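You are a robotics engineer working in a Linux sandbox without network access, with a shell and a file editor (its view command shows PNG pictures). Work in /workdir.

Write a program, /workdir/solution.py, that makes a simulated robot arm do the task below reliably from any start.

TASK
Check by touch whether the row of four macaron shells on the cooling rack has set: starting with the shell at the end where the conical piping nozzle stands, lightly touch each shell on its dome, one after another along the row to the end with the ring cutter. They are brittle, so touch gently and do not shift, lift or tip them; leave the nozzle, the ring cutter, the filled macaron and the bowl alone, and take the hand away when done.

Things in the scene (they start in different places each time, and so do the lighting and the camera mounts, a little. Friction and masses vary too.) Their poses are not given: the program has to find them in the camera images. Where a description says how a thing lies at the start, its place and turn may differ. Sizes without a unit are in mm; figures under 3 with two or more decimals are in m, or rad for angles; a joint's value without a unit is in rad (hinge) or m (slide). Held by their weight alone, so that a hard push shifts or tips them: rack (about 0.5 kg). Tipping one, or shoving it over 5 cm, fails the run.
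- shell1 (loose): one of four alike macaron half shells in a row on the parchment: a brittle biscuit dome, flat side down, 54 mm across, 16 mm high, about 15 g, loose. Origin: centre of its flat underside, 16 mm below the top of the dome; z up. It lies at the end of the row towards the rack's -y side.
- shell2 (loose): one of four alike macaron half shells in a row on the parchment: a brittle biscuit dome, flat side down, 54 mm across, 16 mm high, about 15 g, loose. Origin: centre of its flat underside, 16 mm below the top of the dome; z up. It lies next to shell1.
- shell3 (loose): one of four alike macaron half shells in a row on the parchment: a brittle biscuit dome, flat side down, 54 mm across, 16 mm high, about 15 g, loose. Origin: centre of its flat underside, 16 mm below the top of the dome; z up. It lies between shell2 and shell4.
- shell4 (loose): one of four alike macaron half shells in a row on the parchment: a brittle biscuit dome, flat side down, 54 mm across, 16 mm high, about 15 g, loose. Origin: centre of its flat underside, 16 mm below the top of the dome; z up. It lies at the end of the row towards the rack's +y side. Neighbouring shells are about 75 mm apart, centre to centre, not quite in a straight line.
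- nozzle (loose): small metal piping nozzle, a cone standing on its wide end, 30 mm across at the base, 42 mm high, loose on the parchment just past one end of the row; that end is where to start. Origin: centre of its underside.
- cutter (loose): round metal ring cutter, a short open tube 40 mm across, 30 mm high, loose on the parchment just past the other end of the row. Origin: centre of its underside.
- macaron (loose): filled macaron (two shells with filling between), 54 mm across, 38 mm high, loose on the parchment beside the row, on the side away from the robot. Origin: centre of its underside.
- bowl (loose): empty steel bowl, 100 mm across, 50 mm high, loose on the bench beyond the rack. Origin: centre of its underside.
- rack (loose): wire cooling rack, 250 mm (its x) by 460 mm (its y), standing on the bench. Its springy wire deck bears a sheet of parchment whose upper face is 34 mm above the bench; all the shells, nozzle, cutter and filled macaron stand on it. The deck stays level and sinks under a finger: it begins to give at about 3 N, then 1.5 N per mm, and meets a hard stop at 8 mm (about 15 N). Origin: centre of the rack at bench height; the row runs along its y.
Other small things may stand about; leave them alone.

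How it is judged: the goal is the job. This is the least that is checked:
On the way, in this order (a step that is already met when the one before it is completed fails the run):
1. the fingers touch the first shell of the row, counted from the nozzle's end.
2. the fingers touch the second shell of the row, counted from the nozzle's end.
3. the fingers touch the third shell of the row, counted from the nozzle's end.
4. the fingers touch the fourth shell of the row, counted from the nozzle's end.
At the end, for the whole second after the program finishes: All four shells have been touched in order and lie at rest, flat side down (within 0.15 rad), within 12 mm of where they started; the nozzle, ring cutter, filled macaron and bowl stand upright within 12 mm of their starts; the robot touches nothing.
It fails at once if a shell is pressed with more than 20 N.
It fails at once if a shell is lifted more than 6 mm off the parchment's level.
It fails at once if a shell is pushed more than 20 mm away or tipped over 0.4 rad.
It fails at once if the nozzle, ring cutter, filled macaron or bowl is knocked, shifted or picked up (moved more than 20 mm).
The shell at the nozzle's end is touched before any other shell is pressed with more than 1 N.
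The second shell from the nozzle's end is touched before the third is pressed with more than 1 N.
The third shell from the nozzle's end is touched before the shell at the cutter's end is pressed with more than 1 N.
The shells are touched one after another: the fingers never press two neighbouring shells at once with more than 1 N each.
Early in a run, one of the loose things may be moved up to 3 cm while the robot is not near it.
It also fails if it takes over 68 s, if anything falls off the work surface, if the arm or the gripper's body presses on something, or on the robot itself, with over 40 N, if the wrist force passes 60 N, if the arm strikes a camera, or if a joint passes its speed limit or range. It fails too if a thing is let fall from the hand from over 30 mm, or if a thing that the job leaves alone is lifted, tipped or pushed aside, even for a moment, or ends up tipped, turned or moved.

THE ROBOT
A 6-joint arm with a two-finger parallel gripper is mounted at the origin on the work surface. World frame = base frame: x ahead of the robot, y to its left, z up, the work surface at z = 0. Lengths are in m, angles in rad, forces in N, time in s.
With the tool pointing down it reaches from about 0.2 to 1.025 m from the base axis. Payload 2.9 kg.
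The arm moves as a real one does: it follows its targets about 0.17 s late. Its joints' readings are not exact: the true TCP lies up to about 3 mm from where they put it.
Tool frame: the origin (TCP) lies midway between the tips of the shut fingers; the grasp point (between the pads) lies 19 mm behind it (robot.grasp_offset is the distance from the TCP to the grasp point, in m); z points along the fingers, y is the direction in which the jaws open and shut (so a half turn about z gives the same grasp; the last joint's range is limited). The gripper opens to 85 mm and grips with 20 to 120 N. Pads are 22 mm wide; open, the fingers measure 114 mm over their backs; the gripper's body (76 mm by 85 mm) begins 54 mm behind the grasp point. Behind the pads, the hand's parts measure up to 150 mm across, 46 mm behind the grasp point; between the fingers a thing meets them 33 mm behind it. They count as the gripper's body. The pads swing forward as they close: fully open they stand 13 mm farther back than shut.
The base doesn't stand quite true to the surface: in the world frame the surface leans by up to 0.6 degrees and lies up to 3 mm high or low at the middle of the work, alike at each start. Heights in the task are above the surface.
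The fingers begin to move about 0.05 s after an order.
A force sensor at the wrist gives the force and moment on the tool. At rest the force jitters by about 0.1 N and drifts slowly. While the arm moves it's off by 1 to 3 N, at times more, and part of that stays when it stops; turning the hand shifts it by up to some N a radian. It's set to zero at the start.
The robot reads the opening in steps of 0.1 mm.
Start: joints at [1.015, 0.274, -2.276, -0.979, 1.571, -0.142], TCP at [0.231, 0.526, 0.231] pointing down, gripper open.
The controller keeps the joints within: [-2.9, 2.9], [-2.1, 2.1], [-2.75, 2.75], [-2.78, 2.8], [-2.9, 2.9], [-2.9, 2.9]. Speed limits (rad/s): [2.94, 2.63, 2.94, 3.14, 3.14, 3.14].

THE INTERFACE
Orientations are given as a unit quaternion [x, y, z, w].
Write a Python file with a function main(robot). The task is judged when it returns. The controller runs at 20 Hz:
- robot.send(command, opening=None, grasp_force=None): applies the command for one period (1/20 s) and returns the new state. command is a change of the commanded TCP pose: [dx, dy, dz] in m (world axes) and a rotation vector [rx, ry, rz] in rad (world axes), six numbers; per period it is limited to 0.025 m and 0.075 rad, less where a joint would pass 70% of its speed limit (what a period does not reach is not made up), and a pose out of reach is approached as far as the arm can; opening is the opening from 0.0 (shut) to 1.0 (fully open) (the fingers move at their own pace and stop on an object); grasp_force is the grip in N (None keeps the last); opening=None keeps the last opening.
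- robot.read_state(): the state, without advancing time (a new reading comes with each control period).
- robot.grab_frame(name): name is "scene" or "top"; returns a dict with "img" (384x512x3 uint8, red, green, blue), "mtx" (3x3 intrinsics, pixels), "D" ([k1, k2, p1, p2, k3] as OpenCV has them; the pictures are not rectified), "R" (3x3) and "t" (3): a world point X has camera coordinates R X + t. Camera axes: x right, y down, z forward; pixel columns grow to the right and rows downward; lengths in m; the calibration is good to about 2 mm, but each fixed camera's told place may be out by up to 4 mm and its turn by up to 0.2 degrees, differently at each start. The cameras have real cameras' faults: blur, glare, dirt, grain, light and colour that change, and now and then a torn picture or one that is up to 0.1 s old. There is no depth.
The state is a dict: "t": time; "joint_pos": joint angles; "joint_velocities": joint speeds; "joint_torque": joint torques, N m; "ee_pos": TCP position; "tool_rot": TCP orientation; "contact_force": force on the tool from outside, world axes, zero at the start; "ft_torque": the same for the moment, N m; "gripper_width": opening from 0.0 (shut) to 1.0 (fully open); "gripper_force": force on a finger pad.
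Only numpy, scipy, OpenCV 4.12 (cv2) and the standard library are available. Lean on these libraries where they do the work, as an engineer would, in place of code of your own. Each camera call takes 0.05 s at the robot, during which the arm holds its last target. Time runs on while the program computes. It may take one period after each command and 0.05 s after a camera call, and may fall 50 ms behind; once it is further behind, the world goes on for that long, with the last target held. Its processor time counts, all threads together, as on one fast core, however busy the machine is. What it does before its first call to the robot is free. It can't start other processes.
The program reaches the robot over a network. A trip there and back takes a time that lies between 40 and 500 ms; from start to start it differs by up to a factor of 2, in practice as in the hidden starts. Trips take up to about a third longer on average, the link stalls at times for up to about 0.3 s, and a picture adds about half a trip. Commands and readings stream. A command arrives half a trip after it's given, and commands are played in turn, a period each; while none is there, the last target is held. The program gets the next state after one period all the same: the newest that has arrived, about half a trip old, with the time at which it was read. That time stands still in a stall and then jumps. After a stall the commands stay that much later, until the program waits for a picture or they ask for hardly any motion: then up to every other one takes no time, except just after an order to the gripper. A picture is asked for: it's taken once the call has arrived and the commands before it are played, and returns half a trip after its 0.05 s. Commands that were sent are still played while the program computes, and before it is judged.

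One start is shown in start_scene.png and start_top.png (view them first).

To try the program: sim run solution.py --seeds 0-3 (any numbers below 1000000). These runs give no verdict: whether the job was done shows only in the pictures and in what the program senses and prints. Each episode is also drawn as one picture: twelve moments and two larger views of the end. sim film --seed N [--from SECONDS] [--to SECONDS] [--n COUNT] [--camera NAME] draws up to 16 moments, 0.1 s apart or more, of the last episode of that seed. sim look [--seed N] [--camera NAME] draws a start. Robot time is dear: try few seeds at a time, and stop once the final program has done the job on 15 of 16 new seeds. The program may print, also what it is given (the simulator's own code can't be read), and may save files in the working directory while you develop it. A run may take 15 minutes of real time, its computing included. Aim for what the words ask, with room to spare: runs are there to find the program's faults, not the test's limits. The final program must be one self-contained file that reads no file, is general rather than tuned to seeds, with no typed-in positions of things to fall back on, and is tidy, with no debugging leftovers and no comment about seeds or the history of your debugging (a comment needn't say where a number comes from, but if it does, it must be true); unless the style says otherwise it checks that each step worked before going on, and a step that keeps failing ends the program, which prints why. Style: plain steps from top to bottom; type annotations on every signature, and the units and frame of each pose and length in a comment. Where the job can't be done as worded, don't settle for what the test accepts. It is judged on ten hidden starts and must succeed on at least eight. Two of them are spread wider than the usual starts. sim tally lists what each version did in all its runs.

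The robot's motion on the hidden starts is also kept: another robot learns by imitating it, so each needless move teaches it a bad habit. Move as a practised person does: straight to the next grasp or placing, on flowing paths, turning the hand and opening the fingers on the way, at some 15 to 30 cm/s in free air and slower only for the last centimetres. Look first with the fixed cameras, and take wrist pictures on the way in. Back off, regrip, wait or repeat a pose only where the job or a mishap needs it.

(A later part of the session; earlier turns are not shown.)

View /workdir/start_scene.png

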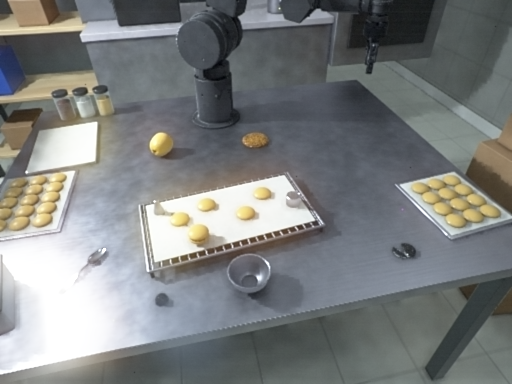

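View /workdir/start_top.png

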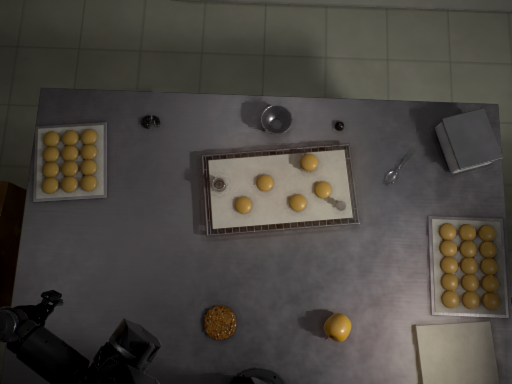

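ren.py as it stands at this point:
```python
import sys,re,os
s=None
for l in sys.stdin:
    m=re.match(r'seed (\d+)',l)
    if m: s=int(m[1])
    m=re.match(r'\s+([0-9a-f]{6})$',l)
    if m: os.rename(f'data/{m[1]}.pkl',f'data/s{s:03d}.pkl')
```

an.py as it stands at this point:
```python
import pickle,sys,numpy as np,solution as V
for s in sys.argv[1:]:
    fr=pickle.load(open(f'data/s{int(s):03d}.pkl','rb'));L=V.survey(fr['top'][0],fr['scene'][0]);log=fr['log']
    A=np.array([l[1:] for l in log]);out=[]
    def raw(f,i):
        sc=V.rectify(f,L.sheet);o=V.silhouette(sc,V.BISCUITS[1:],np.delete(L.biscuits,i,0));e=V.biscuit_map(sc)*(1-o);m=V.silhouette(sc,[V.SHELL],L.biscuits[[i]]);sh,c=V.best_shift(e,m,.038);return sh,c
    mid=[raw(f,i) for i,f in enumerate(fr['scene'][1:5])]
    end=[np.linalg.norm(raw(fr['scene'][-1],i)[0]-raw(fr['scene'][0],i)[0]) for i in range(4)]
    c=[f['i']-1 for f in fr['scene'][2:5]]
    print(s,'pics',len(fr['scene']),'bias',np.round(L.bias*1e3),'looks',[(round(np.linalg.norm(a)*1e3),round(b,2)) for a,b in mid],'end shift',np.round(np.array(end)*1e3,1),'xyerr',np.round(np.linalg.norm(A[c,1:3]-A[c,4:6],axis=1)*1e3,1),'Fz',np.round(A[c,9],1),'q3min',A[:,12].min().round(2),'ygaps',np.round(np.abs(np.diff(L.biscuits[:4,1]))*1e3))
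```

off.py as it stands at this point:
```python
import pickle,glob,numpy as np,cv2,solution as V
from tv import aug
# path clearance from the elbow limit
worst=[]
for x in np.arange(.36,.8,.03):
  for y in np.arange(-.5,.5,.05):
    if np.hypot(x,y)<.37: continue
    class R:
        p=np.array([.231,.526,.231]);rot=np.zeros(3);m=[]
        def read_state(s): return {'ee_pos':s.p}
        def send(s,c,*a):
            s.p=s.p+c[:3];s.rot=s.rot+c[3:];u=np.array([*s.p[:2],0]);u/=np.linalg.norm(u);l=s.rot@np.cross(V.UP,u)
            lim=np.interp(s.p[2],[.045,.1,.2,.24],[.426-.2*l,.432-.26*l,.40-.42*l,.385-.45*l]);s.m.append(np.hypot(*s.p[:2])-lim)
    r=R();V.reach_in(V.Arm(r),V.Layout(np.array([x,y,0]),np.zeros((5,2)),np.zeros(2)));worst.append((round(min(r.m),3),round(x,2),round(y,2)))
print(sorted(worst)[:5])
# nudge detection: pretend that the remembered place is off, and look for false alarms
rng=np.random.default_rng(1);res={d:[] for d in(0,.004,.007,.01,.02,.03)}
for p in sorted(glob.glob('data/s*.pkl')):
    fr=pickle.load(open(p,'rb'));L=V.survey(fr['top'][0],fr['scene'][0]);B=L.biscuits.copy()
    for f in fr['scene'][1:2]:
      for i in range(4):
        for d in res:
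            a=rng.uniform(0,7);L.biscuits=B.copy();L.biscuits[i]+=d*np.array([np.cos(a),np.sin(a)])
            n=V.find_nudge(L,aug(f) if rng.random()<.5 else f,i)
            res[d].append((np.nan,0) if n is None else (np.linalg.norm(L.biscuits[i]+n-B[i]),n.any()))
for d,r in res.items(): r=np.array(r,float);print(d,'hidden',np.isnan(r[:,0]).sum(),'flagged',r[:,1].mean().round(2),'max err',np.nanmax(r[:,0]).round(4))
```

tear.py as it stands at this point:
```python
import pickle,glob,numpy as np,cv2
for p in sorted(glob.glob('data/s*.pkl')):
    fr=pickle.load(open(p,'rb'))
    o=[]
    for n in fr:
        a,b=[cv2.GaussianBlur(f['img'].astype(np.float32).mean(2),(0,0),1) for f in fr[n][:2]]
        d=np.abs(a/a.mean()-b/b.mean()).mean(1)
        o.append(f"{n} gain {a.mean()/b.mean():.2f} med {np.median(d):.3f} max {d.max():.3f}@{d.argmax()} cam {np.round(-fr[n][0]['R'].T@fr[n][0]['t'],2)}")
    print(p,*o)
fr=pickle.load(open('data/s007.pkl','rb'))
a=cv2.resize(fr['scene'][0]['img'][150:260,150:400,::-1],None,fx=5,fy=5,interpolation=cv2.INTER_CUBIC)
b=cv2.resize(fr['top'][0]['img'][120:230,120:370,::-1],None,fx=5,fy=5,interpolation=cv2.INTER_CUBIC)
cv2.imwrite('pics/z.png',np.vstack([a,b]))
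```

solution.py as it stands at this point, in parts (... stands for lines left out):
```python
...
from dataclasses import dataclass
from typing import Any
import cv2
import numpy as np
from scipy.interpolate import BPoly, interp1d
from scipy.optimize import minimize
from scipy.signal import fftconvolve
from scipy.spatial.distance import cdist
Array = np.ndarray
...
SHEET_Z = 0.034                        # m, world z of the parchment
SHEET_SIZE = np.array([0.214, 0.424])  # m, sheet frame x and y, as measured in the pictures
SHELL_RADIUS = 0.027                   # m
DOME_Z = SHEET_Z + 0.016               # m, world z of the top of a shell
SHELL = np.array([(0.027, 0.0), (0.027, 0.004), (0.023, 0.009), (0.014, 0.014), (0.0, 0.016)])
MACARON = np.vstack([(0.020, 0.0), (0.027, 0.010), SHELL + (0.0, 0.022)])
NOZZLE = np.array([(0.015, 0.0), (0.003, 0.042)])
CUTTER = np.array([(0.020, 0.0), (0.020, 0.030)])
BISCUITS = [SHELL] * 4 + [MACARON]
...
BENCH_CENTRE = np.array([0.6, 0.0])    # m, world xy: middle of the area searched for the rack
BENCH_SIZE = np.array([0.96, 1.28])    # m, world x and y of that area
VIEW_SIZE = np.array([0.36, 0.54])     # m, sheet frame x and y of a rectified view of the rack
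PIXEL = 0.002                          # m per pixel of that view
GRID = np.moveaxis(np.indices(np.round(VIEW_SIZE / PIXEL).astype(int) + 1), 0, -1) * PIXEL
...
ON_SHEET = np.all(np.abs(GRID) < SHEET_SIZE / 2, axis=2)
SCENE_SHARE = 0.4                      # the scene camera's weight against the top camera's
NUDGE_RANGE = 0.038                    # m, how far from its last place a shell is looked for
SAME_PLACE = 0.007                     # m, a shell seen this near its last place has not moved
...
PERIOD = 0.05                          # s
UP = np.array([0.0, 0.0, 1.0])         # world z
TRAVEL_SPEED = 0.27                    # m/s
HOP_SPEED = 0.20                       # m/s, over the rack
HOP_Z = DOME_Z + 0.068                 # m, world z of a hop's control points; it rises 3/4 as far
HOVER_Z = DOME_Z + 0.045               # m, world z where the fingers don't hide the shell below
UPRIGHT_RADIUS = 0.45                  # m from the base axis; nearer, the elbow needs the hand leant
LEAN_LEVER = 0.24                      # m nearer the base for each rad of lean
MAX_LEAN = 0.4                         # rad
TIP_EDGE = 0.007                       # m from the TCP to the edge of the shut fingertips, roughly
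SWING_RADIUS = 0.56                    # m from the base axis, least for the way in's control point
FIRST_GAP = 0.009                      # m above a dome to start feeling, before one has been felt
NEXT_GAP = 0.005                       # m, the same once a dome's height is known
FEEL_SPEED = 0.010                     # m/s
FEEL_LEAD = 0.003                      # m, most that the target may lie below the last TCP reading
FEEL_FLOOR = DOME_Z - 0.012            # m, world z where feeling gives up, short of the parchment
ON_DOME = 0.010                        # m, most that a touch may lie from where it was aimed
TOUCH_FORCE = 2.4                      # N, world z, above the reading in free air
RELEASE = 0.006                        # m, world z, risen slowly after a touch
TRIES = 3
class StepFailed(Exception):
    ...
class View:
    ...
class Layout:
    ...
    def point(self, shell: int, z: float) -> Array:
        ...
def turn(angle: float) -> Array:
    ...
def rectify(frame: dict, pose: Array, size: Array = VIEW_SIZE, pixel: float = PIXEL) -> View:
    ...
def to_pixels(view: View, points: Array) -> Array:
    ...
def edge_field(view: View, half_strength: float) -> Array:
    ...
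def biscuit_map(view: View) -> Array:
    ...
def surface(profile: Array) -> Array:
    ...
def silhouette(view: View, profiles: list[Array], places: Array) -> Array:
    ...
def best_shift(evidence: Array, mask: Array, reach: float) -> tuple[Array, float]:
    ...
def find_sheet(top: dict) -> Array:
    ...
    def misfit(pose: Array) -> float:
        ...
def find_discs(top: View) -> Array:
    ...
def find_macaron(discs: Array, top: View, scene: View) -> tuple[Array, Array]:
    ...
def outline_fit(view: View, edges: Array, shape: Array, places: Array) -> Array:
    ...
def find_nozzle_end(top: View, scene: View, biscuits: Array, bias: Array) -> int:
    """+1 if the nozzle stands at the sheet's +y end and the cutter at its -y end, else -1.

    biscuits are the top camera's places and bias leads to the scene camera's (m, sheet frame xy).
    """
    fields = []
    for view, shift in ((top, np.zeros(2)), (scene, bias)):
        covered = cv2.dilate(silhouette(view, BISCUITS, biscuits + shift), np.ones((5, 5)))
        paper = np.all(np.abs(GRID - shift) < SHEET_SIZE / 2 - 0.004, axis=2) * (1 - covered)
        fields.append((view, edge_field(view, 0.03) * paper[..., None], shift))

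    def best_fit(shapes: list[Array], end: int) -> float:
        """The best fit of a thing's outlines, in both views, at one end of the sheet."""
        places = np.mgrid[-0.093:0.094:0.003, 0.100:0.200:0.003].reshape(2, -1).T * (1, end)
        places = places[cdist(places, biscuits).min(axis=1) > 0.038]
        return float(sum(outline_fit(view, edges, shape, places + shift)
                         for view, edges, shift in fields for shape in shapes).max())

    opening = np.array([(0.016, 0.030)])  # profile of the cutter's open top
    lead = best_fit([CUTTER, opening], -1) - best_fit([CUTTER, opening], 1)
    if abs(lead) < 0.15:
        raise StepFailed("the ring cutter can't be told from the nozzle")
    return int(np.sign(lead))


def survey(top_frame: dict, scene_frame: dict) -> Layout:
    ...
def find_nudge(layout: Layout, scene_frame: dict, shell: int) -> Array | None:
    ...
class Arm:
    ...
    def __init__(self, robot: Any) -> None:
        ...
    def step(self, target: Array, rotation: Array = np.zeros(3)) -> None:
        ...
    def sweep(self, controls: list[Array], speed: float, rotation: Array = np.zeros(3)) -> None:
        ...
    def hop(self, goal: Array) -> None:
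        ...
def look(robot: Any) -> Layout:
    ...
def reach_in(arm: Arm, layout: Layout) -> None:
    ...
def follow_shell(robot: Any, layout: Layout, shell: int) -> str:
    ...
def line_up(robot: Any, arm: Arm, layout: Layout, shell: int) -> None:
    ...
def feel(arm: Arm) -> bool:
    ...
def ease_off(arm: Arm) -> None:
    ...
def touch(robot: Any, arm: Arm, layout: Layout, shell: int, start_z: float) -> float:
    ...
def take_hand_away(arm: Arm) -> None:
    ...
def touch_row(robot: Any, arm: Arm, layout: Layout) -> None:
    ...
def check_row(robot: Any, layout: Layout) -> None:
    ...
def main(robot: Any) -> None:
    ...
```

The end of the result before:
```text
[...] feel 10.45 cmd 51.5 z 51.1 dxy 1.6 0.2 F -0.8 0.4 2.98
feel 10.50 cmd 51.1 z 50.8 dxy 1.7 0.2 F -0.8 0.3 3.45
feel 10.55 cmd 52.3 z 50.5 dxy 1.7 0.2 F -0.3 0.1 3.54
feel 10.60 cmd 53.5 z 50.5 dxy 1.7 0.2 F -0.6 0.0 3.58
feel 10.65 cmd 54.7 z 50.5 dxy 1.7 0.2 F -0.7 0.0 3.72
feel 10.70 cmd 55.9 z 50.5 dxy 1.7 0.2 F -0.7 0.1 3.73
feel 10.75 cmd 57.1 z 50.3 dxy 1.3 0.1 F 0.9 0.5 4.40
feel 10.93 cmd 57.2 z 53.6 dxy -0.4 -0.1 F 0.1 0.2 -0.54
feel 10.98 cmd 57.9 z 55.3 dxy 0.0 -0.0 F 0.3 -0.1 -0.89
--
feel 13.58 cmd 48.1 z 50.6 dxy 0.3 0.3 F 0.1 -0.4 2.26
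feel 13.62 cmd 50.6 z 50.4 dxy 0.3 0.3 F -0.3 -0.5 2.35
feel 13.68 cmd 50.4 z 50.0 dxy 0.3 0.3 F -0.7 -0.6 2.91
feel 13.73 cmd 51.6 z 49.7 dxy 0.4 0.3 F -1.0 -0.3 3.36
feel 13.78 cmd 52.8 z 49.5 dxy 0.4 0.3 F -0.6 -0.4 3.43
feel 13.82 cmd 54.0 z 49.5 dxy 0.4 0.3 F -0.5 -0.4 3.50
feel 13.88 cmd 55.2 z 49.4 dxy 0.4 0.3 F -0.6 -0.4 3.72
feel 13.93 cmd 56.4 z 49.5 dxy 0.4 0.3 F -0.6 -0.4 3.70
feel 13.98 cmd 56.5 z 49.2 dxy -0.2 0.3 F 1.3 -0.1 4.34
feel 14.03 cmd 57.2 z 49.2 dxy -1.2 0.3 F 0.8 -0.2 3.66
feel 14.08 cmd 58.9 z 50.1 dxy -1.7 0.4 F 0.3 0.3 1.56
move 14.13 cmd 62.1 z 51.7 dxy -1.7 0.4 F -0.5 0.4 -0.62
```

```bash
cd /workdir; sed -n 1,85p solution.py; sed -n '/^def find_nudge/,$p' solution.py; awk 'length>101' solution.py; sim run solution.py --seeds 100-107 | tee log1.txt
```

```text
"""Touch four macaron shells lightly on their domes, from the nozzle's end to the cutter's end.

Lengths are in m, angles in rad, forces in N, times in s. The world frame is the robot's base
frame. The sheet frame has its origin in the middle of the parchment, x across the row, y along
it and z up from the paper.
"""
from dataclasses import dataclass
from typing import Any

import cv2
import numpy as np
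from scipy.interpolate import BPoly, interp1d
from scipy.optimize import minimize
from scipy.signal import fftconvolve
from scipy.spatial.distance import cdist

Array = np.ndarray

# The things. A profile lists (radius, height) of a round thing, in m from its underside's centre.
SHEET_Z = 0.034                        # m, world z of the parchment
SHEET_SIZE = np.array([0.214, 0.424])  # m, sheet frame x and y, as measured in the pictures
SHELL_RADIUS = 0.027                   # m
DOME_Z = SHEET_Z + 0.016               # m, world z of the top of a shell
SHELL = np.array([(0.027, 0.0), (0.027, 0.004), (0.023, 0.009), (0.014, 0.014), (0.0, 0.016)])
MACARON = np.vstack([(0.020, 0.0), (0.027, 0.010), SHELL + (0.0, 0.022)])
NOZZLE = np.array([(0.015, 0.0), (0.003, 0.042)])
CUTTER = np.array([(0.020, 0.0), (0.020, 0.030)])
BISCUITS = [SHELL] * 4 + [MACARON]

# Seeing.
BENCH_CENTRE = np.array([0.6, 0.0])    # m, world xy: middle of the area searched for the rack
BENCH_SIZE = np.array([0.96, 1.28])    # m, world x and y of that area
VIEW_SIZE = np.array([0.36, 0.54])     # m, sheet frame x and y of a rectified view of the rack
PIXEL = 0.002                          # m per pixel of that view
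GRID = np.moveaxis(np.indices(np.round(VIEW_SIZE / PIXEL).astype(int) + 1), 0, -1) * PIXEL
GRID -= VIEW_SIZE / 2                  # m, sheet frame xy of each pixel of that view
ON_SHEET = np.all(np.abs(GRID) < SHEET_SIZE / 2, axis=2)
SCENE_SHARE = 0.4                      # the scene camera's weight against the top camera's
NUDGE_RANGE = 0.038                    # m, how far from its last place a shell is looked for
SAME_PLACE = 0.007                     # m, a shell seen this near its last place has not moved

# Moving and touching.
PERIOD = 0.05                          # s
UP = np.array([0.0, 0.0, 1.0])         # world z
TRAVEL_SPEED = 0.27                    # m/s
HOP_SPEED = 0.20                       # m/s, over the rack
HOP_Z = DOME_Z + 0.068                 # m, world z of a hop's control points; it rises 3/4 as far
HOVER_Z = DOME_Z + 0.045               # m, world z where the fingers don't hide the shell below
UPRIGHT_RADIUS = 0.45                  # m from the base axis; nearer, the elbow needs the hand leant
LEAN_LEVER = 0.24                      # m nearer the base for each rad of lean
MAX_LEAN = 0.4                         # rad
TIP_EDGE = 0.007                       # m from the TCP to the edge of the shut fingertips, roughly
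SWING_RADIUS = 0.56                    # m from the base axis, least for the way in's control point
FIRST_GAP = 0.009                      # m above a dome to start feeling, before one has been felt
NEXT_GAP = 0.005                       # m, the same once a dome's height is known
FEEL_SPEED = 0.010                     # m/s
FEEL_LEAD = 0.003                      # m, most that the target may lie below the last TCP reading
FEEL_FLOOR = DOME_Z - 0.012            # m, world z where feeling gives up, short of the parchment
ON_DOME = 0.010                        # m, most that a touch may lie from where it was aimed
TOUCH_FORCE = 2.4                      # N, world z, above the reading in free air
RELEASE = 0.006                        # m, world z, risen slowly after a touch
TRIES = 3


class StepFailed(Exception):
    """A step's check failed; the message says why."""


@dataclass
class View:
    """A picture rectified onto the parchment's level: rows along sheet x, columns along sheet y."""
    image: Array   # red, green, blue as floats
    camera: Array  # m, sheet frame xyz of the camera


@dataclass
class Layout:
    """Where things lie."""
    sheet: Array     # pose of the sheet frame: world x, y (m) and yaw (rad)
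    biscuits: Array  # m, sheet frame xy by the scene camera: shells in touching order, macaron
    bias: Array      # m, sheet frame xy: the scene camera's places less the top camera's
    aim: Array       # m, world xy from a shell's axis to where the TCP goes

    def point(self, shell: int, z: float) -> Array:
        """Where the TCP goes (m, world xyz) to stand over a shell at world height z (m)."""
def find_nudge(layout: Layout, scene_frame: dict, shell: int) -> Array | None:
    """How far a shell has moved (m, sheet frame xy): zero if it hasn't, None if it is hidden."""
    scene = rectify(scene_frame, layout.sheet)
    others = silhouette(scene, BISCUITS[1:], np.delete(layout.biscuits, shell, axis=0))
    evidence = biscuit_map(scene) * (1 - others)
    mask = silhouette(scene, [SHELL], layout.biscuits[[shell]])
    shift, score = best_shift(evidence, mask, NUDGE_RANGE)
    if score < -0.25:
        return None
    fits_better = score > np.average(evidence, weights=mask) + 0.05
    return shift if fits_better and np.linalg.norm(shift) > SAME_PLACE else np.zeros(2)


# ---------------------------------------------------------------------------------- moving

class Arm:
    """Streams TCP positions (m, world) to the robot, with the fingers shut."""

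    def __init__(self, robot: Any) -> None:
        self.robot = robot
        self.state = robot.read_state()
        self.target = np.array(self.state["ee_pos"])  # m, world: the commanded TCP

    def step(self, target: Array, rotation: Array = np.zeros(3)) -> None:
        """For one period, command the TCP to target (m, world) and turn by rotation (rad, world)."""
        self.state = self.robot.send([*(target - self.target), *rotation], 0.0, 20.0)
        self.target = np.array(target)

    def sweep(self, controls: list[Array], speed: float, rotation: Array = np.zeros(3)) -> None:
        """Ease along the Bezier curve from here by controls (m, world) at up to speed (m/s).

        The hand turns by the rotation vector (rad, world) on the way.
        """
        curve = BPoly(np.array([self.target, *controls])[:, None], [0, 1])(np.linspace(0, 1, 100))
        run = np.r_[0, np.linalg.norm(np.diff(curve, axis=0), axis=1).cumsum()]
        shares = np.convolve(np.ones(int(run[-1] / (speed * PERIOD)) + 1), np.hanning(12)[1:-1])
        shares /= shares.sum()
        points = interp1d(run / run[-1], curve, axis=0)(shares.cumsum().clip(max=1.0))
        for point, share in zip(points, shares):
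            self.step(point, share * rotation)

    def hop(self, goal: Array) -> None:
        """Go to goal (m, world) over the things on the rack, leaving and arriving vertically."""
        if np.linalg.norm(goal[:2] - self.target[:2]) > 0.001:
            over = [np.array([*point[:2], HOP_Z]) for point in (self.target, goal)]
            self.sweep([*over, goal], HOP_SPEED)
        elif abs(goal[2] - self.target[2]) > 0.001:
            self.sweep([goal], HOP_SPEED / 2)


# ---------------------------------------------------------------------------------- the steps

def look(robot: Any) -> Layout:
    """Survey the rack with both fixed cameras, with new pictures if the first won't do."""
    for _ in range(2 * TRIES):
        try:
            return survey(robot.grab_frame("top"), robot.grab_frame("scene"))
        except StepFailed as failure:
            reason = failure
    raise reason


def reach_in(arm: Arm, layout: Layout) -> None:
    """Swing round the base to above the first shell, leaning the hand if a shell needs that."""
    nearest = min((layout.point(shell, 0.0) for shell in range(4)), key=np.linalg.norm)
    radius = np.linalg.norm(nearest)
    lean = np.clip((UPRIGHT_RADIUS - radius) / LEAN_LEVER, 0.0, MAX_LEAN)  # rad, fingers inward
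    # A leaning fingertip touches with its outer edge; that edge belongs on the top of the dome.
    layout.aim = -np.interp(lean, (0.0, 0.15), (0.0, TIP_EDGE)) * nearest[:2] / radius
    goal = layout.point(0, HOVER_Z)
    above = goal + 0.09 * UP
    middle = (arm.target + above) / 2
    middle[:2] *= max(1.0, SWING_RADIUS / np.linalg.norm(middle[:2]))
    arm.sweep([middle, above, goal], TRAVEL_SPEED, lean * np.cross(UP, nearest / radius))


def follow_shell(robot: Any, layout: Layout, shell: int) -> str:
    """Update a shell's place from a new picture; returns "in place", "moved" or "hidden"."""
    nudge = find_nudge(layout, robot.grab_frame("scene"), shell)
    if nudge is None:
        return "hidden"
    if not nudge.any():
        return "in place"
    print(f"shell {shell + 1} has moved by {np.linalg.norm(nudge):.3f} m")
    layout.biscuits[shell] += nudge
    return "moved"


def line_up(robot: Any, arm: Arm, layout: Layout, shell: int) -> None:
    """Hover over a shell, following it if it has moved, until a picture confirms its place.

    If glare keeps it hidden, its last place stands and the touch will tell whether it is there.
    """
    sightings = []
    for _ in range(2 * TRIES):
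        arm.hop(layout.point(shell, HOVER_Z))
        sightings.append(follow_shell(robot, layout, shell))
        if "in place" in sightings or sightings.count("hidden") == 2:
            return
    raise StepFailed(f"shell {shell + 1} shows in a new place in every picture")


def feel(arm: Arm) -> bool:
    """Creep straight down and stop at a light, steady push; False if there was none."""
    free_forces, pushed_since = [arm.state["contact_force"][2]], None
    deadline = arm.state["t"] + 8.0
    while arm.state["ee_pos"][2] > FEEL_FLOOR and arm.state["t"] < deadline:
        now, z, force = arm.state["t"], arm.state["ee_pos"][2], arm.state["contact_force"][2]
        slow = z - arm.target[2] < 2 * FEEL_LEAD  # the arm has caught up with its target
        if slow and force - np.median(free_forces) > TOUCH_FORCE:
            pushed_since = pushed_since or now
            if now - pushed_since > 1.5 * PERIOD:
                return True
            next_z = z
        else:
            pushed_since = None
            free_forces.append(force)
            next_z = np.clip(z - FEEL_LEAD, arm.target[2] - FEEL_SPEED * PERIOD, arm.target[2])
        arm.step(np.array([*arm.target[:2], next_z]))
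    return False


def ease_off(arm: Arm) -> None:
    """Unload the shell slowly, because a quick lift would drag it."""
    for point in np.linspace(arm.target, arm.target + RELEASE * UP, 6)[1:]:
        arm.step(point)


def touch(robot: Any, arm: Arm, layout: Layout, shell: int, start_z: float) -> float:
    """Touch a shell, feeling down from start_z (m, world); returns the TCP's z (m, world) there."""
    for _ in range(TRIES):
        start = layout.point(shell, start_z)
        arm.hop(start)
        felt = feel(arm)
        tcp = np.array(arm.state["ee_pos"])
        ease_off(arm)
        if felt and np.linalg.norm(tcp[:2] - start[:2]) < ON_DOME:
            return float(tcp[2])
        arm.target[:2] = tcp[:2]  # drop any motion that the controller didn't carry out
        line_up(robot, arm, layout, shell)
    raise StepFailed(f"the dome of shell {shell + 1} was not felt")


def take_hand_away(arm: Arm) -> None:
    """Lift the hand well clear of the rack."""
    arm.sweep([arm.target + 0.14 * UP], HOP_SPEED)


def touch_row(robot: Any, arm: Arm, layout: Layout) -> None:
    """Touch the four shells in turn. As the fingers leave one, look at the next."""
    start_z, confirmed = DOME_Z + FIRST_GAP, False
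    for shell in range(4):
        if not confirmed:
            line_up(robot, arm, layout, shell)
        dome_z = touch(robot, arm, layout, shell, start_z)
        print(f"shell {shell + 1} touched at {layout.point(shell, dome_z).round(3)} m")
        start_z = dome_z + NEXT_GAP
        confirmed = shell < 3 and follow_shell(robot, layout, shell + 1) == "in place"


def check_row(robot: Any, layout: Layout) -> None:
    """Check that every shell still lies where it was touched."""
    for _ in range(TRIES):
        frame = robot.grab_frame("scene")
        nudges = [find_nudge(layout, frame, shell) for shell in range(4)]
        if all(nudge is not None and not nudge.any() for nudge in nudges):
            return
    raise StepFailed("a shell no longer shows where it was touched")


def main(robot: Any) -> None:
    """Look, reach in, touch the row, take the hand away and check."""
    try:
        layout = look(robot)
        arm = Arm(robot)
        reach_in(arm, layout)
        try:
            touch_row(robot, arm, layout)
        finally:
            take_hand_away(arm)
        check_row(robot, layout)
        print("done: all four shells were touched in order and lie where they were")
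    except StepFailed as failure:
        print(f"stopped: {failure}")
seed 100: ran (18.34 s, 0.31 s of it while the program computed)
  peaks (forces smoothed over 0.04 s; joint_speed as a share of its limit): {'wrist_N': 5.43, 'joint_speed': 0.27}
  printed:
    shell 1 touched at [0.511 0.137 0.047] m
    shell 2 touched at [0.62  0.031 0.046] m
    shell 3 touched at [0.498 0.002 0.046] m
    shell 4 touched at [ 0.518 -0.121  0.045] m
    done: all four shells were touched in order and lie where they were
seed 101: ran (18.64 s, 0.17 s of it while the program computed)
  peaks (forces smoothed over 0.04 s; joint_speed as a share of its limit): {'wrist_N': 5.43, 'joint_speed': 0.3}
  printed:
    shell 1 touched at [ 0.437 -0.115  0.046] m
    shell 2 touched at [ 0.545 -0.083  0.045] m
    shell 3 touched at [ 0.497 -0.004  0.046] m
    shell 4 touched at [0.503 0.083 0.047] m
    done: all four shells were touched in order and lie where they were
seed 102: ran (25.07 s, 0.07 s of it while the program computed)
  peaks (forces smoothed over 0.04 s; joint_speed as a share of its limit): {'wrist_N': 5.61, 'joint_speed': 0.38}
  printed:
    shell 1 touched at [0.473 0.162 0.048] m
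    shell 2 touched at [ 0.458 -0.04   0.046] m
    shell 3 touched at [ 0.506 -0.108  0.045] m
    shell 4 has moved by 0.036 m
    shell 4 has moved by 0.037 m
    shell 4 touched at [ 0.415 -0.135  0.046] m
    done: all four shells were touched in order and lie where they were
seed 103: ran (20.19 s, 0.07 s of it while the program computed)
  peaks (forces smoothed over 0.04 s; joint_speed as a share of its limit): {'wrist_N': 5.46, 'joint_speed': 0.19}
  printed:
    shell 1 touched at [0.619 0.02  0.046] m
    shell 2 touched at [ 0.621 -0.072  0.045] m
    shell 3 touched at [ 0.71  -0.108  0.044] m
    shell 4 touched at [ 0.596 -0.233  0.044] m
    done: all four shells were touched in order and lie where they were
seed 104: ran (18.92 s)
  peaks (forces smoothed over 0.04 s; joint_speed as a share of its limit): {'wrist_N': 5.82, 'joint_speed': 0.28}
  printed:
    shell 1 touched at [ 0.507 -0.145  0.045] m
    shell 2 touched at [ 0.623 -0.084  0.045] m
    shell 3 touched at [ 0.511 -0.002  0.046] m
    shell 4 touched at [0.501 0.156 0.048] m
    done: all four shells were touched in order and lie where they were
seed 105: ran (18.37 s, 0.27 s of it while the program computed)
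  peaks (forces smoothed over 0.04 s; joint_speed as a share of its limit): {'wrist_N': 5.71, 'joint_speed': 0.3}
  printed:
    shell 1 touched at [0.417 0.224 0.048] m
    shell 2 touched at [0.449 0.094 0.048] m
    shell 3 touched at [ 0.502 -0.01   0.046] m
    shell 4 touched at [0.609 0.008 0.046] m
    done: all four shells were touched in order and lie where they were
seed 106: ran (19.19 s, 0.34 s of it while the program computed)
  peaks (forces smoothed over 0.04 s; joint_speed as a share of its limit): {'wrist_N': 5.84, 'joint_speed': 0.21}
  printed:
    shell 1 touched at [0.63  0.101 0.046] m
    shell 2 touched at [0.71  0.05  0.045] m
    shell 3 touched at [ 0.599 -0.009  0.045] m
    shell 4 touched at [ 0.601 -0.131  0.045] m
    done: all four shells were touched in order and lie where they were
seed 107: ran (19.88 s, 0.47 s of it while the program computed)
  peaks (forces smoothed over 0.04 s; joint_speed as a share of its limit): {'wrist_N': 5.73, 'joint_speed': 0.33}
  printed:
    shell 1 touched at [ 0.464 -0.199  0.045] m
    shell 2 touched at [ 0.551 -0.165  0.044] m
    shell 3 touched at [ 0.451 -0.116  0.046] m
    shell 4 touched at [ 0.48  -0.033  0.046] m
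    done: all four shells were touched in order and lie where they were
seed 100 drawn, picture: /workdir/pics/film_38_100.png
seed 101 drawn, picture: /workdir/pics/film_38_101.png
seed 102 drawn, picture: /workdir/pics/film_38_102.png
seed 103 drawn, picture: /workdir/pics/film_38_103.png
seed 104 drawn, picture: /workdir/pics/film_38_104.png
seed 105 drawn, picture: /workdir/pics/film_38_105.png
seed 106 drawn, picture: /workdir/pics/film_38_106.png
seed 107 drawn, picture: /workdir/pics/film_38_107.png
8 run
```

```bash
cd /workdir; sim film --seed 102 --from 12 --to 22 --n 12 --camera scene; ls -t pics | head -2
```

View /workdir/pics/film_38_102.png

```text
picture: /workdir/pics/part_0_102.png
part_0_102.png
film_38_107.png
```

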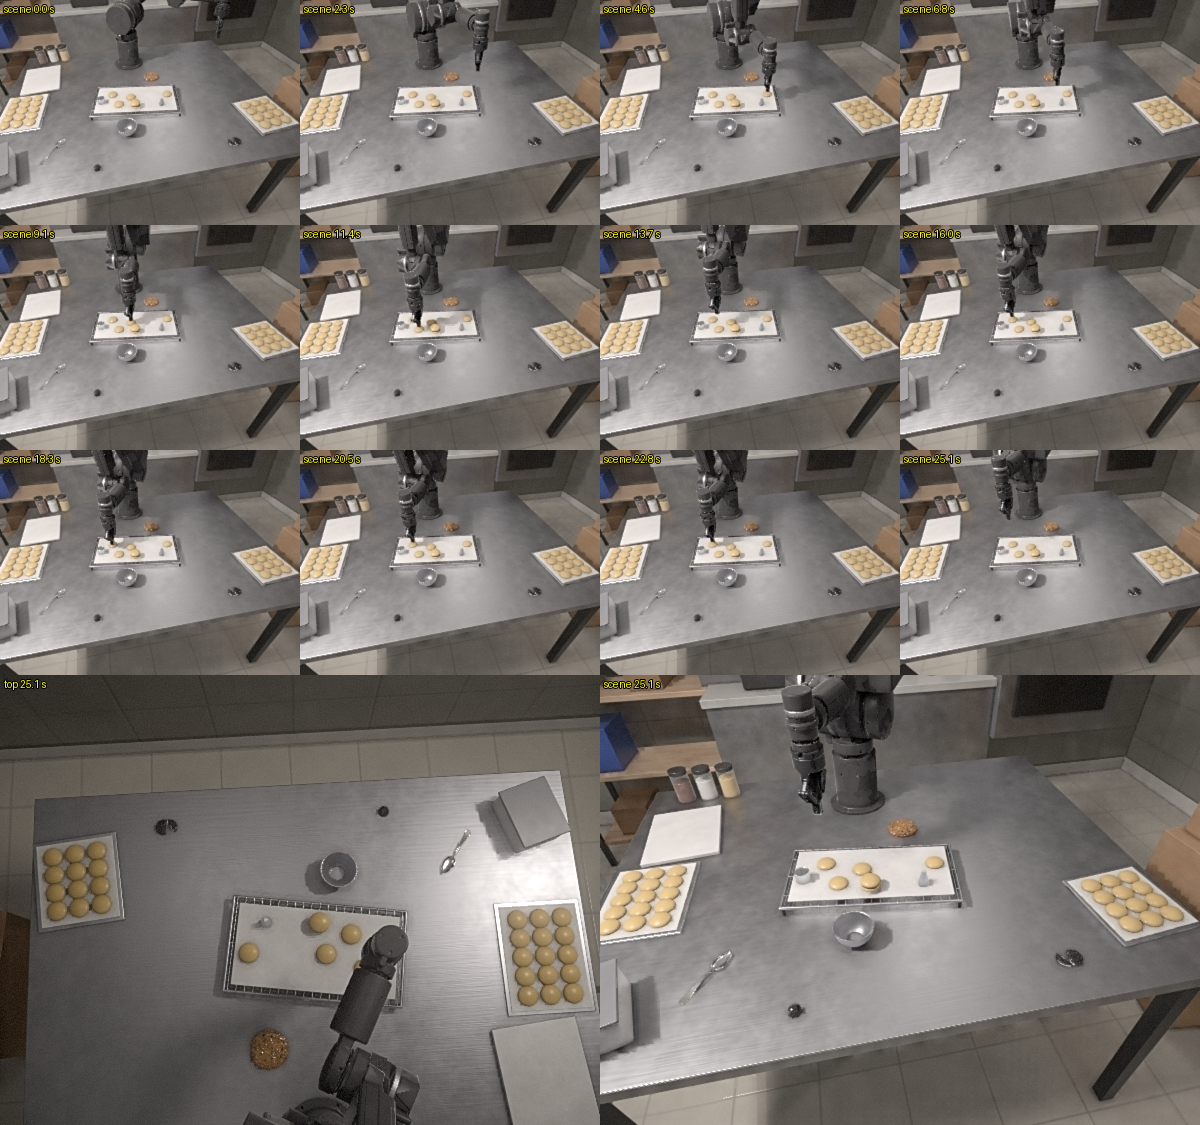

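View /workdir/pics/part_0_102.png

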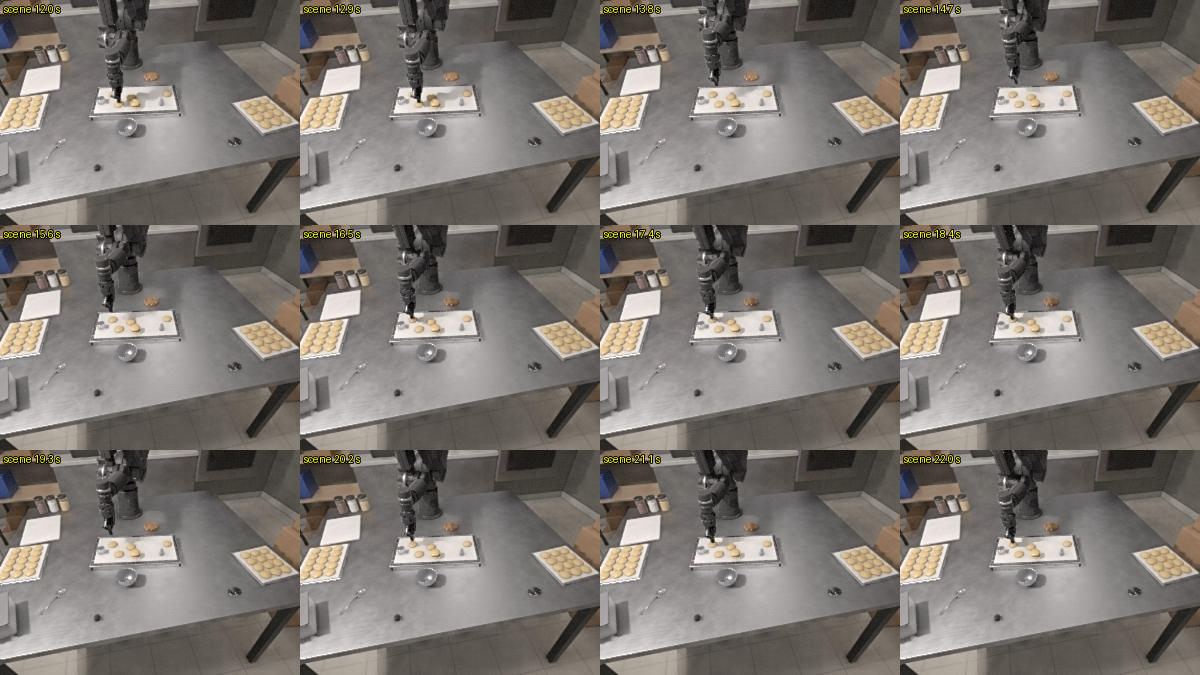

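```bash
cd /workdir; python3 - <<'E'
s=open('solution.py').read()
a=s.index("    if score < -0.25:");b=s.index("\n\n# ---------------------------------------------------------------------------------- moving")
s=s[:a]+'''    fits_better = score > np.average(evidence, weights=mask) + 0.05
    if fits_better and np.linalg.norm(shift) > SAME_PLACE:
        return shift if score > 0.28 else None  # only a shell in plain sight counts as moved
    return np.zeros(2) if score > 0.05 else None
'''+s[b:]
s=s.replace("UPRIGHT_RADIUS = 0.45                  # m from the base axis; nearer, the elbow needs the hand leant","UPRIGHT_RADIUS = 0.465                 # m from the base axis; nearer, leaning spares the elbow")
s=s.replace("NOZZLE = np.array([(0.015, 0.0), (0.003, 0.042)])\n","")
s=s.replace('''    """+1 if the nozzle stands at the sheet's +y end and the cutter at its -y end, else -1.

''','''    """+1 if the nozzle stands at the sheet's +y end and the cutter at its -y end, else -1.

    The cutter's open tube shows far better than the nozzle, so the ends are told apart by that.
''')
s=s.replace("""    def best_fit(shapes: list[Array], end: int) -> float:
        \"\"\"The best fit of a thing's outlines, in both views, at one end of the sheet.\"\"\"""","""    def cutter_fit(end: int) -> float:
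        \"\"\"The best fit of the cutter's outline and opening, in both views, at one end.\"\"\"""")
s=s.replace("for shape in shapes).max())","for shape in (CUTTER, OPENING)).max())")
s=s.replace("""    opening = np.array([(0.016, 0.030)])  # profile of the cutter's open top
    lead = best_fit([CUTTER, opening], -1) - best_fit([CUTTER, opening], 1)""","    lead = cutter_fit(-1) - cutter_fit(1)")
s=s.replace("BISCUITS = [","OPENING = np.array([(0.016, 0.030)])   # the dark inside of the cutter's top\nBISCUITS = [",1)
open('solution.py','w').write(s)
E
sed -i 's/np.zeros((5,2)),np.zeros(2))/np.zeros((5,2)),np.zeros(2),np.zeros(2))/' off.py; python3 off.py; cat solution.py wrap.py > dev.py; sim run dev.py --seeds 102 > log.txt; cat log.txt; python3 ren.py < log.txt; python3 an.py 102; python3 tv.py 0 | tail -6
```

```text
[(np.float64(0.001), np.float64(0.36), np.float64(-0.3)), (np.float64(0.008), np.float64(0.36), np.float64(-0.35)), (np.float64(0.012), np.float64(0.39), np.float64(-0.25)), (np.float64(0.013), np.float64(0.36), np.float64(-0.4)), (np.float64(0.014), np.float64(0.36), np.float64(-0.5))]
0 hidden 1 flagged 0.0 max err 0.0
0.004 hidden 1 flagged 0.0 max err 0.004
0.007 hidden 0 flagged 0.66 max err 0.007
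0.01 hidden 0 flagged 0.98 max err 0.01
0.02 hidden 1 flagged 0.99 max err 0.006
0.03 hidden 0 flagged 1.0 max err 0.0041
seed 102: ran (19.14 s, 0.31 s of it while the program computed)
  peaks (forces smoothed over 0.04 s; joint_speed as a share of its limit): {'wrist_N': 5.54, 'joint_speed': 0.36}
  printed:
    shell 1 touched at [0.471 0.162 0.048] m
    shell 2 touched at [ 0.455 -0.039  0.047] m
    shell 3 touched at [ 0.503 -0.107  0.046] m
    shell 4 touched at [ 0.411 -0.133  0.046] m
    done: all four shells were touched in order and lie where they were
    141ca3
seed 102 drawn, picture: /workdir/pics/film_39_102.png
1 run
102 pics 7 bias [-8. -5.] looks [(4, 0.55), (4, 0.6), (3, 0.59), (33, -0.05)] end shift [0.  1.  1.1 0.5] xyerr [0.2 0.9 0.4] Fz [5.8 5.5 4.4] q3min -2.67 ygaps [201.  60.  40.]
s018 [ 0.517  0.018 -0.563] {'sheet': 0.81, 'disc': 0.73, 'tall': 2720.98, 'lead': 0.71} [4. 3.] y [ 125.   44.  -38. -108.] t 0.16
s019 [ 0.557 -0.014 -0.48 ] {'sheet': 0.83, 'disc': 0.74, 'tall': 2657.38, 'lead': 1.04} [-3. -5.] y [171.  30. -56. -66.] t 0.15
s020 [ 0.477  0.075 -0.162] {'sheet': 0.84, 'disc': 0.75, 'tall': 2391.36, 'lead': 1.5} [0. 3.] y [ 120.   24.  -36. -116.] t 0.15
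s021 [0.518 0.115 0.067] {'sheet': 0.85, 'disc': 0.76, 'tall': 3020.96, 'lead': 1.71} [-10.  -5.] y [ 122.   50.  -40. -104.] t 0.15
s023 [ 0.488  0.131 -0.079] {'sheet': 0.85, 'disc': 0.77, 'tall': 3132.01, 'lead': 1.21} [-4.  1.] y [161.  47. -12. -96.] t 0.15
s102 [ 0.476 -0.014 -0.154] {'sheet': 0.85, 'disc': 0.74, 'tall': 2645.37, 'lead': 0.84} [-8. -5.] y [ 170.  -32.  -92. -132.] t 0.15
```

```bash
cd /workdir; sim run solution.py --seeds 200-207 > log2.txt; grep -v drawn log2.txt | sed 's/(forces.*limit)//'
```

```text
seed 200: ran (18.07 s, 0.25 s of it while the program computed)
  peaks : {'wrist_N': 5.55, 'joint_speed': 0.3}
  printed:
    shell 1 touched at [0.409 0.249 0.049] m
    shell 2 touched at [0.536 0.166 0.047] m
    shell 3 touched at [0.453 0.142 0.048] m
    shell 4 touched at [0.509 0.006 0.047] m
    done: all four shells were touched in order and lie where they were
seed 201: ran (18.73 s, 0.25 s of it while the program computed)
  peaks : {'wrist_N': 5.49, 'joint_speed': 0.2}
  printed:
    shell 1 touched at [0.649 0.049 0.046] m
    shell 2 touched at [ 0.711 -0.046  0.044] m
    shell 3 touched at [ 0.616 -0.064  0.045] m
    shell 4 touched at [ 0.618 -0.146  0.044] m
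    done: all four shells were touched in order and lie where they were
seed 202: ran (18.1 s, 0.29 s of it while the program computed)
  peaks : {'wrist_N': 5.12, 'joint_speed': 0.24}
  printed:
    shell 1 touched at [ 0.483 -0.087  0.046] m
    shell 2 touched at [ 0.513 -0.003  0.046] m
    shell 3 touched at [0.514 0.115 0.047] m
    shell 4 touched at [0.616 0.113 0.046] m
    done: all four shells were touched in order and lie where they were
seed 203: ran (19.62 s, 0.31 s of it while the program computed)
  peaks : {'wrist_N': 5.66, 'joint_speed': 0.25}
  printed:
    shell 1 touched at [ 0.398 -0.127  0.047] m
    shell 2 touched at [ 0.421 -0.019  0.048] m
    shell 3 touched at [0.468 0.065 0.048] m
    shell 4 touched at [0.519 0.11  0.048] m
    done: all four shells were touched in order and lie where they were
seed 204: ran (18.35 s, 0.25 s of it while the program computed)
  peaks : {'wrist_N': 5.11, 'joint_speed': 0.21}
  printed:
    shell 1 touched at [ 0.535 -0.031  0.046] m
    shell 2 touched at [0.617 0.063 0.046] m
    shell 3 touched at [0.553 0.137 0.047] m
    shell 4 touched at [0.559 0.223 0.048] m
    done: all four shells were touched in order and lie where they were
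seed 205: ran (19.06 s, 0.22 s of it while the program computed)
  peaks : {'wrist_N': 5.75, 'joint_speed': 0.36}
  printed:
    shell 1 touched at [ 0.429 -0.278  0.045] m
    shell 2 touched at [ 0.468 -0.195  0.045] m
    shell 3 touched at [ 0.516 -0.107  0.046] m
    shell 4 touched at [ 0.435 -0.068  0.046] m
    done: all four shells were touched in order and lie where they were
seed 206: ran (19.03 s, 0.06 s of it while the program computed)
  peaks : {'wrist_N': 5.37, 'joint_speed': 0.18}
  printed:
    shell 1 touched at [ 0.58  -0.14   0.045] m
    shell 2 touched at [ 0.604 -0.052  0.045] m
    shell 3 touched at [0.616 0.03  0.046] m
    shell 4 touched at [0.67  0.095 0.046] m
    done: all four shells were touched in order and lie where they were
seed 207: ran (17.62 s, 0.11 s of it while the program computed)
  peaks : {'wrist_N': 5.2, 'joint_speed': 0.28}
  printed:
    shell 1 touched at [0.491 0.047 0.048] m
    shell 2 touched at [ 0.413 -0.007  0.048] m
    shell 3 touched at [ 0.52  -0.114  0.046] m
    shell 4 touched at [ 0.491 -0.199  0.046] m
    done: all four shells were touched in order and lie where they were
8 run
```

```bash
cd /workdir; sim run solution.py --seeds 208-215 > log3.txt; grep -v drawn log3.txt | sed 's/(forces.*limit)//'; sim tally | tail -4
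python3 - <<'E'
import cv2,glob,re,numpy as np
txt=open('log2.txt').read()+open('log3.txt').read();T=[]
for s in range(200,216):
    im=cv2.imread(glob.glob(f'pics/film_*_{s}.png')[0])
    blk=txt.split(f'seed {s}: ')[1];ys=[float(m.split()[1]) for m in re.findall(r'touched at \[(.*?)\]',blk)[:4]]
    end=cv2.resize(im[820:970,740:1070],(396,180),interpolation=cv2.INTER_CUBIC);st=cv2.resize(im[72:147,70:235],(396,180),interpolation=cv2.INTER_CUBIC)
    cv2.putText(st,f"{s} starts {'RIGHT' if ys[0]>ys[3] else 'LEFT'}",(4,16),0,.55,(0,255,255),2);T.append(np.hstack([st,end]))
cv2.imwrite('pics/z.png',np.vstack([np.hstack(T[i:i+2]) for i in range(0,16,2)]))
E
```

View /workdir/pics/z.png

```text
seed 208: ran (17.82 s, 0.25 s of it while the program computed)
  peaks : {'wrist_N': 5.5, 'joint_speed': 0.18}
  printed:
    shell 1 touched at [0.661 0.194 0.047] m
    shell 2 touched at [0.639 0.097 0.046] m
    shell 3 touched at [0.67  0.025 0.045] m
    shell 4 touched at [ 0.709 -0.035  0.044] m
    done: all four shells were touched in order and lie where they were
seed 209: ran (19.87 s, 0.26 s of it while the program computed)
  peaks : {'wrist_N': 5.77, 'joint_speed': 0.25}
  printed:
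    shell 1 touched at [ 0.48  -0.042  0.046] m
    shell 2 touched at [0.577 0.067 0.046] m
    shell 3 touched at [0.472 0.148 0.047] m
    shell 4 touched at [0.498 0.232 0.049] m
    done: all four shells were touched in order and lie where they were
seed 210: ran (19.08 s, 0.23 s of it while the program computed)
  peaks : {'wrist_N': 5.28, 'joint_speed': 0.36}
  printed:
    shell 1 touched at [ 0.53  -0.078  0.046] m
    shell 2 touched at [0.501 0.005 0.047] m
    shell 3 touched at [0.487 0.151 0.049] m
    shell 4 touched at [0.407 0.149 0.049] m
    done: all four shells were touched in order and lie where they were
seed 211: ran (19.65 s, 0.28 s of it while the program computed)
  peaks : {'wrist_N': 5.62, 'joint_speed': 0.3}
  printed:
    shell 1 touched at [ 0.573 -0.181  0.044] m
    shell 2 touched at [ 0.621 -0.124  0.045] m
    shell 3 touched at [ 0.535 -0.052  0.045] m
    shell 4 touched at [0.502 0.031 0.047] m
    done: all four shells were touched in order and lie where they were
seed 212: ran (18.65 s, 0.17 s of it while the program computed)
  peaks : {'wrist_N': 5.18, 'joint_speed': 0.29}
  printed:
    shell 1 touched at [0.449 0.128 0.048] m
    shell 2 touched at [ 0.477 -0.     0.047] m
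    shell 3 touched at [ 0.564 -0.022  0.046] m
    shell 4 touched at [ 0.648 -0.097  0.044] m
    done: all four shells were touched in order and lie where they were
seed 213: ran (18.05 s, 0.22 s of it while the program computed)
  peaks : {'wrist_N': 5.12, 'joint_speed': 0.29}
  printed:
    shell 1 touched at [ 0.546 -0.042  0.045] m
    shell 2 touched at [0.539 0.051 0.047] m
    shell 3 touched at [0.582 0.163 0.047] m
    shell 4 touched at [0.45  0.245 0.049] m
    done: all four shells were touched in order and lie where they were
seed 214: ran (18.37 s, 0.21 s of it while the program computed)
  peaks : {'wrist_N': 5.58, 'joint_speed': 0.36}
  printed:
    shell 1 touched at [ 0.493 -0.182  0.045] m
    shell 2 touched at [ 0.567 -0.134  0.045] m
    shell 3 touched at [ 0.476 -0.014  0.047] m
    shell 4 touched at [0.425 0.06  0.048] m
    done: all four shells were touched in order and lie where they were
seed 215: ran (19.57 s, 0.26 s of it while the program computed)
  peaks : {'wrist_N': 5.53, 'joint_speed': 0.24}
  printed:
    shell 1 touched at [0.505 0.05  0.047] m
    shell 2 touched at [0.61  0.025 0.046] m
    shell 3 touched at [ 0.614 -0.146  0.044] m
    shell 4 touched at [ 0.633 -0.23   0.043] m
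    done: all four shells were touched in order and lie where they were
8 run
version 10, dev.py: 1 runs, on seeds 20; peak wrist force 6 N, highest fall 0 mm, largest shift of a thing to be left alone 1 mm
version 11, solution.py: 8 runs, on seeds 100-107; peak wrist force 6 N, highest fall 0 mm, largest shift of a thing to be left alone 2 mm
version 12, dev.py: 1 runs, on seeds 102; peak wrist force 6 N, highest fall 0 mm, largest shift of a thing to be left alone 1 mm
version 13, solution.py as it stands: 16 runs, on seeds 200-215; peak wrist force 6 N, highest fall 0 mm, largest shift of a thing to be left alone 2 mm
```

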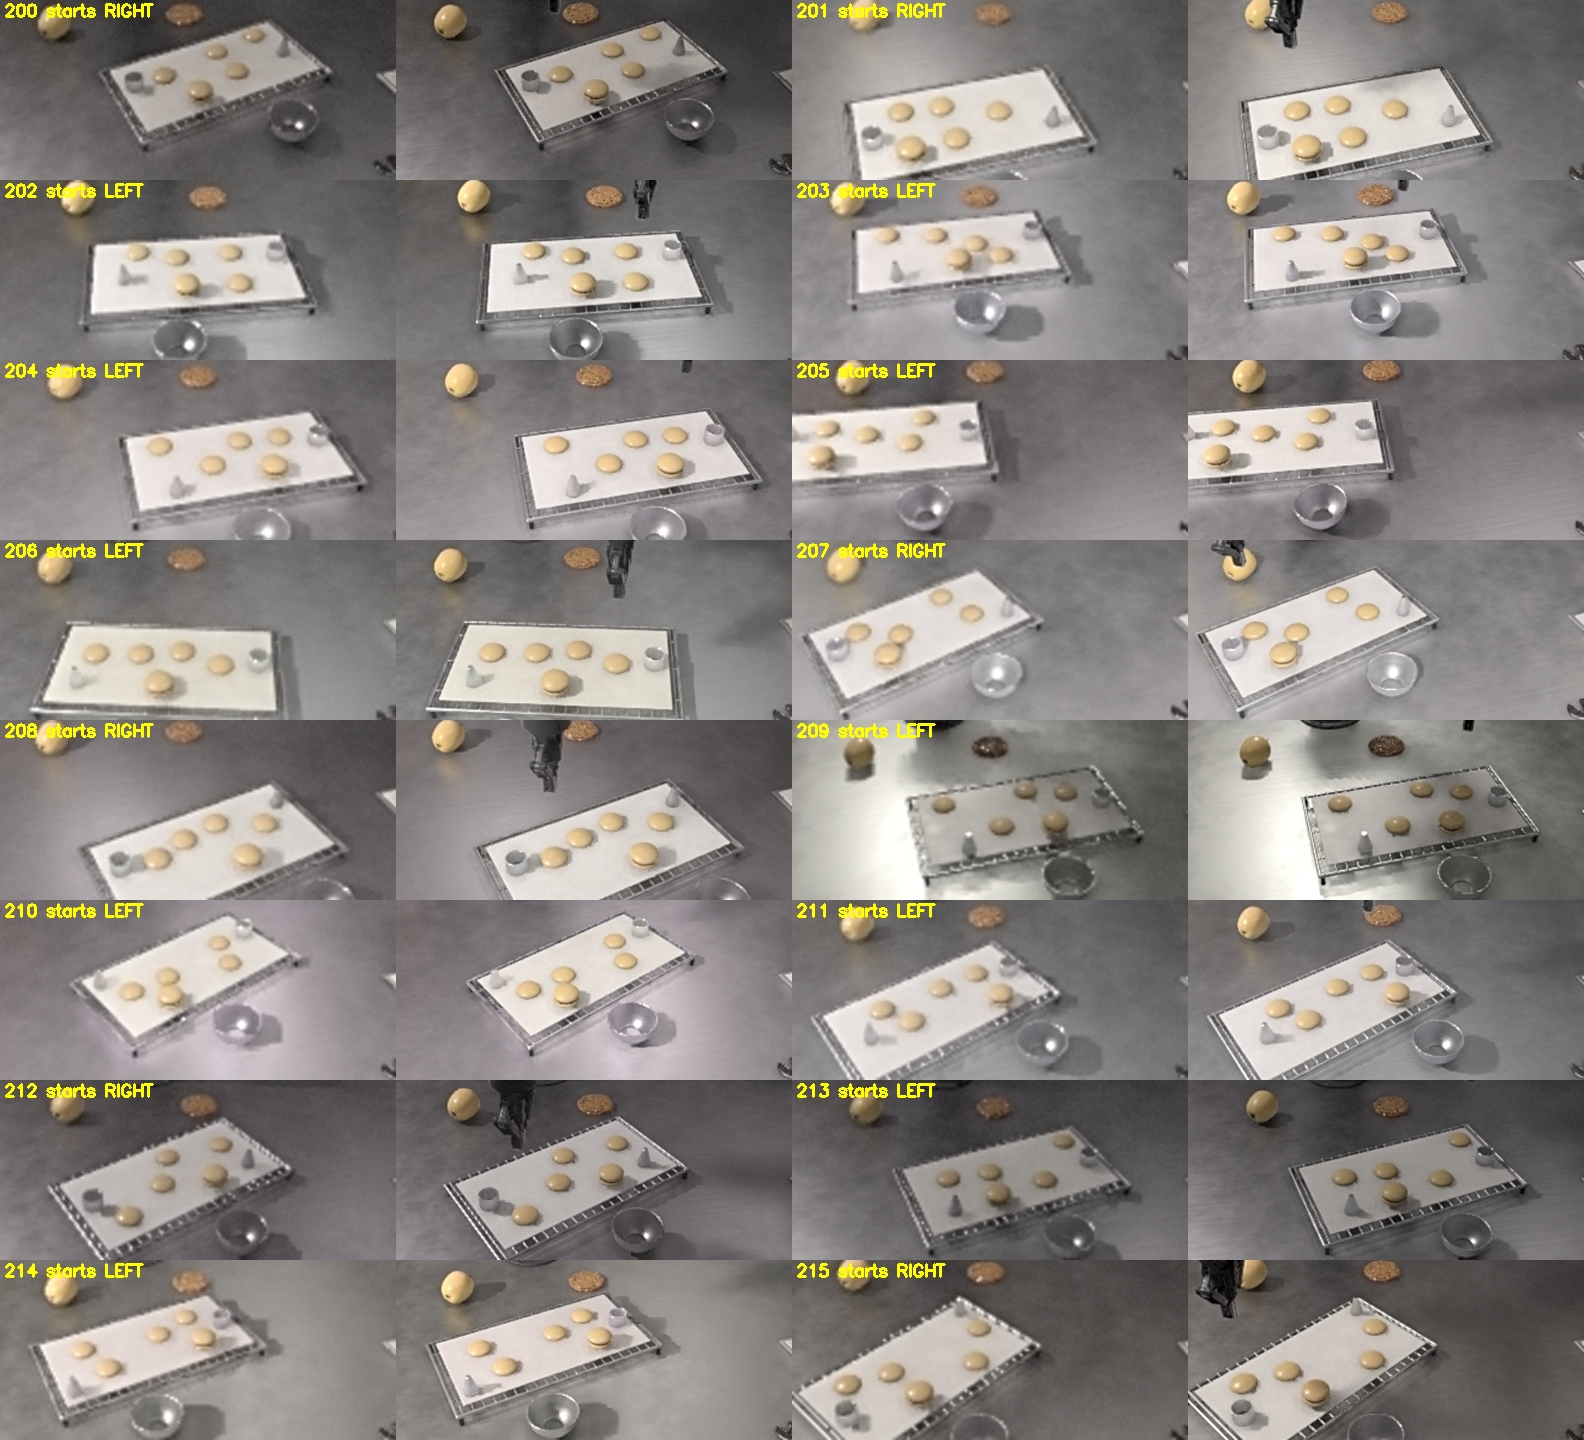

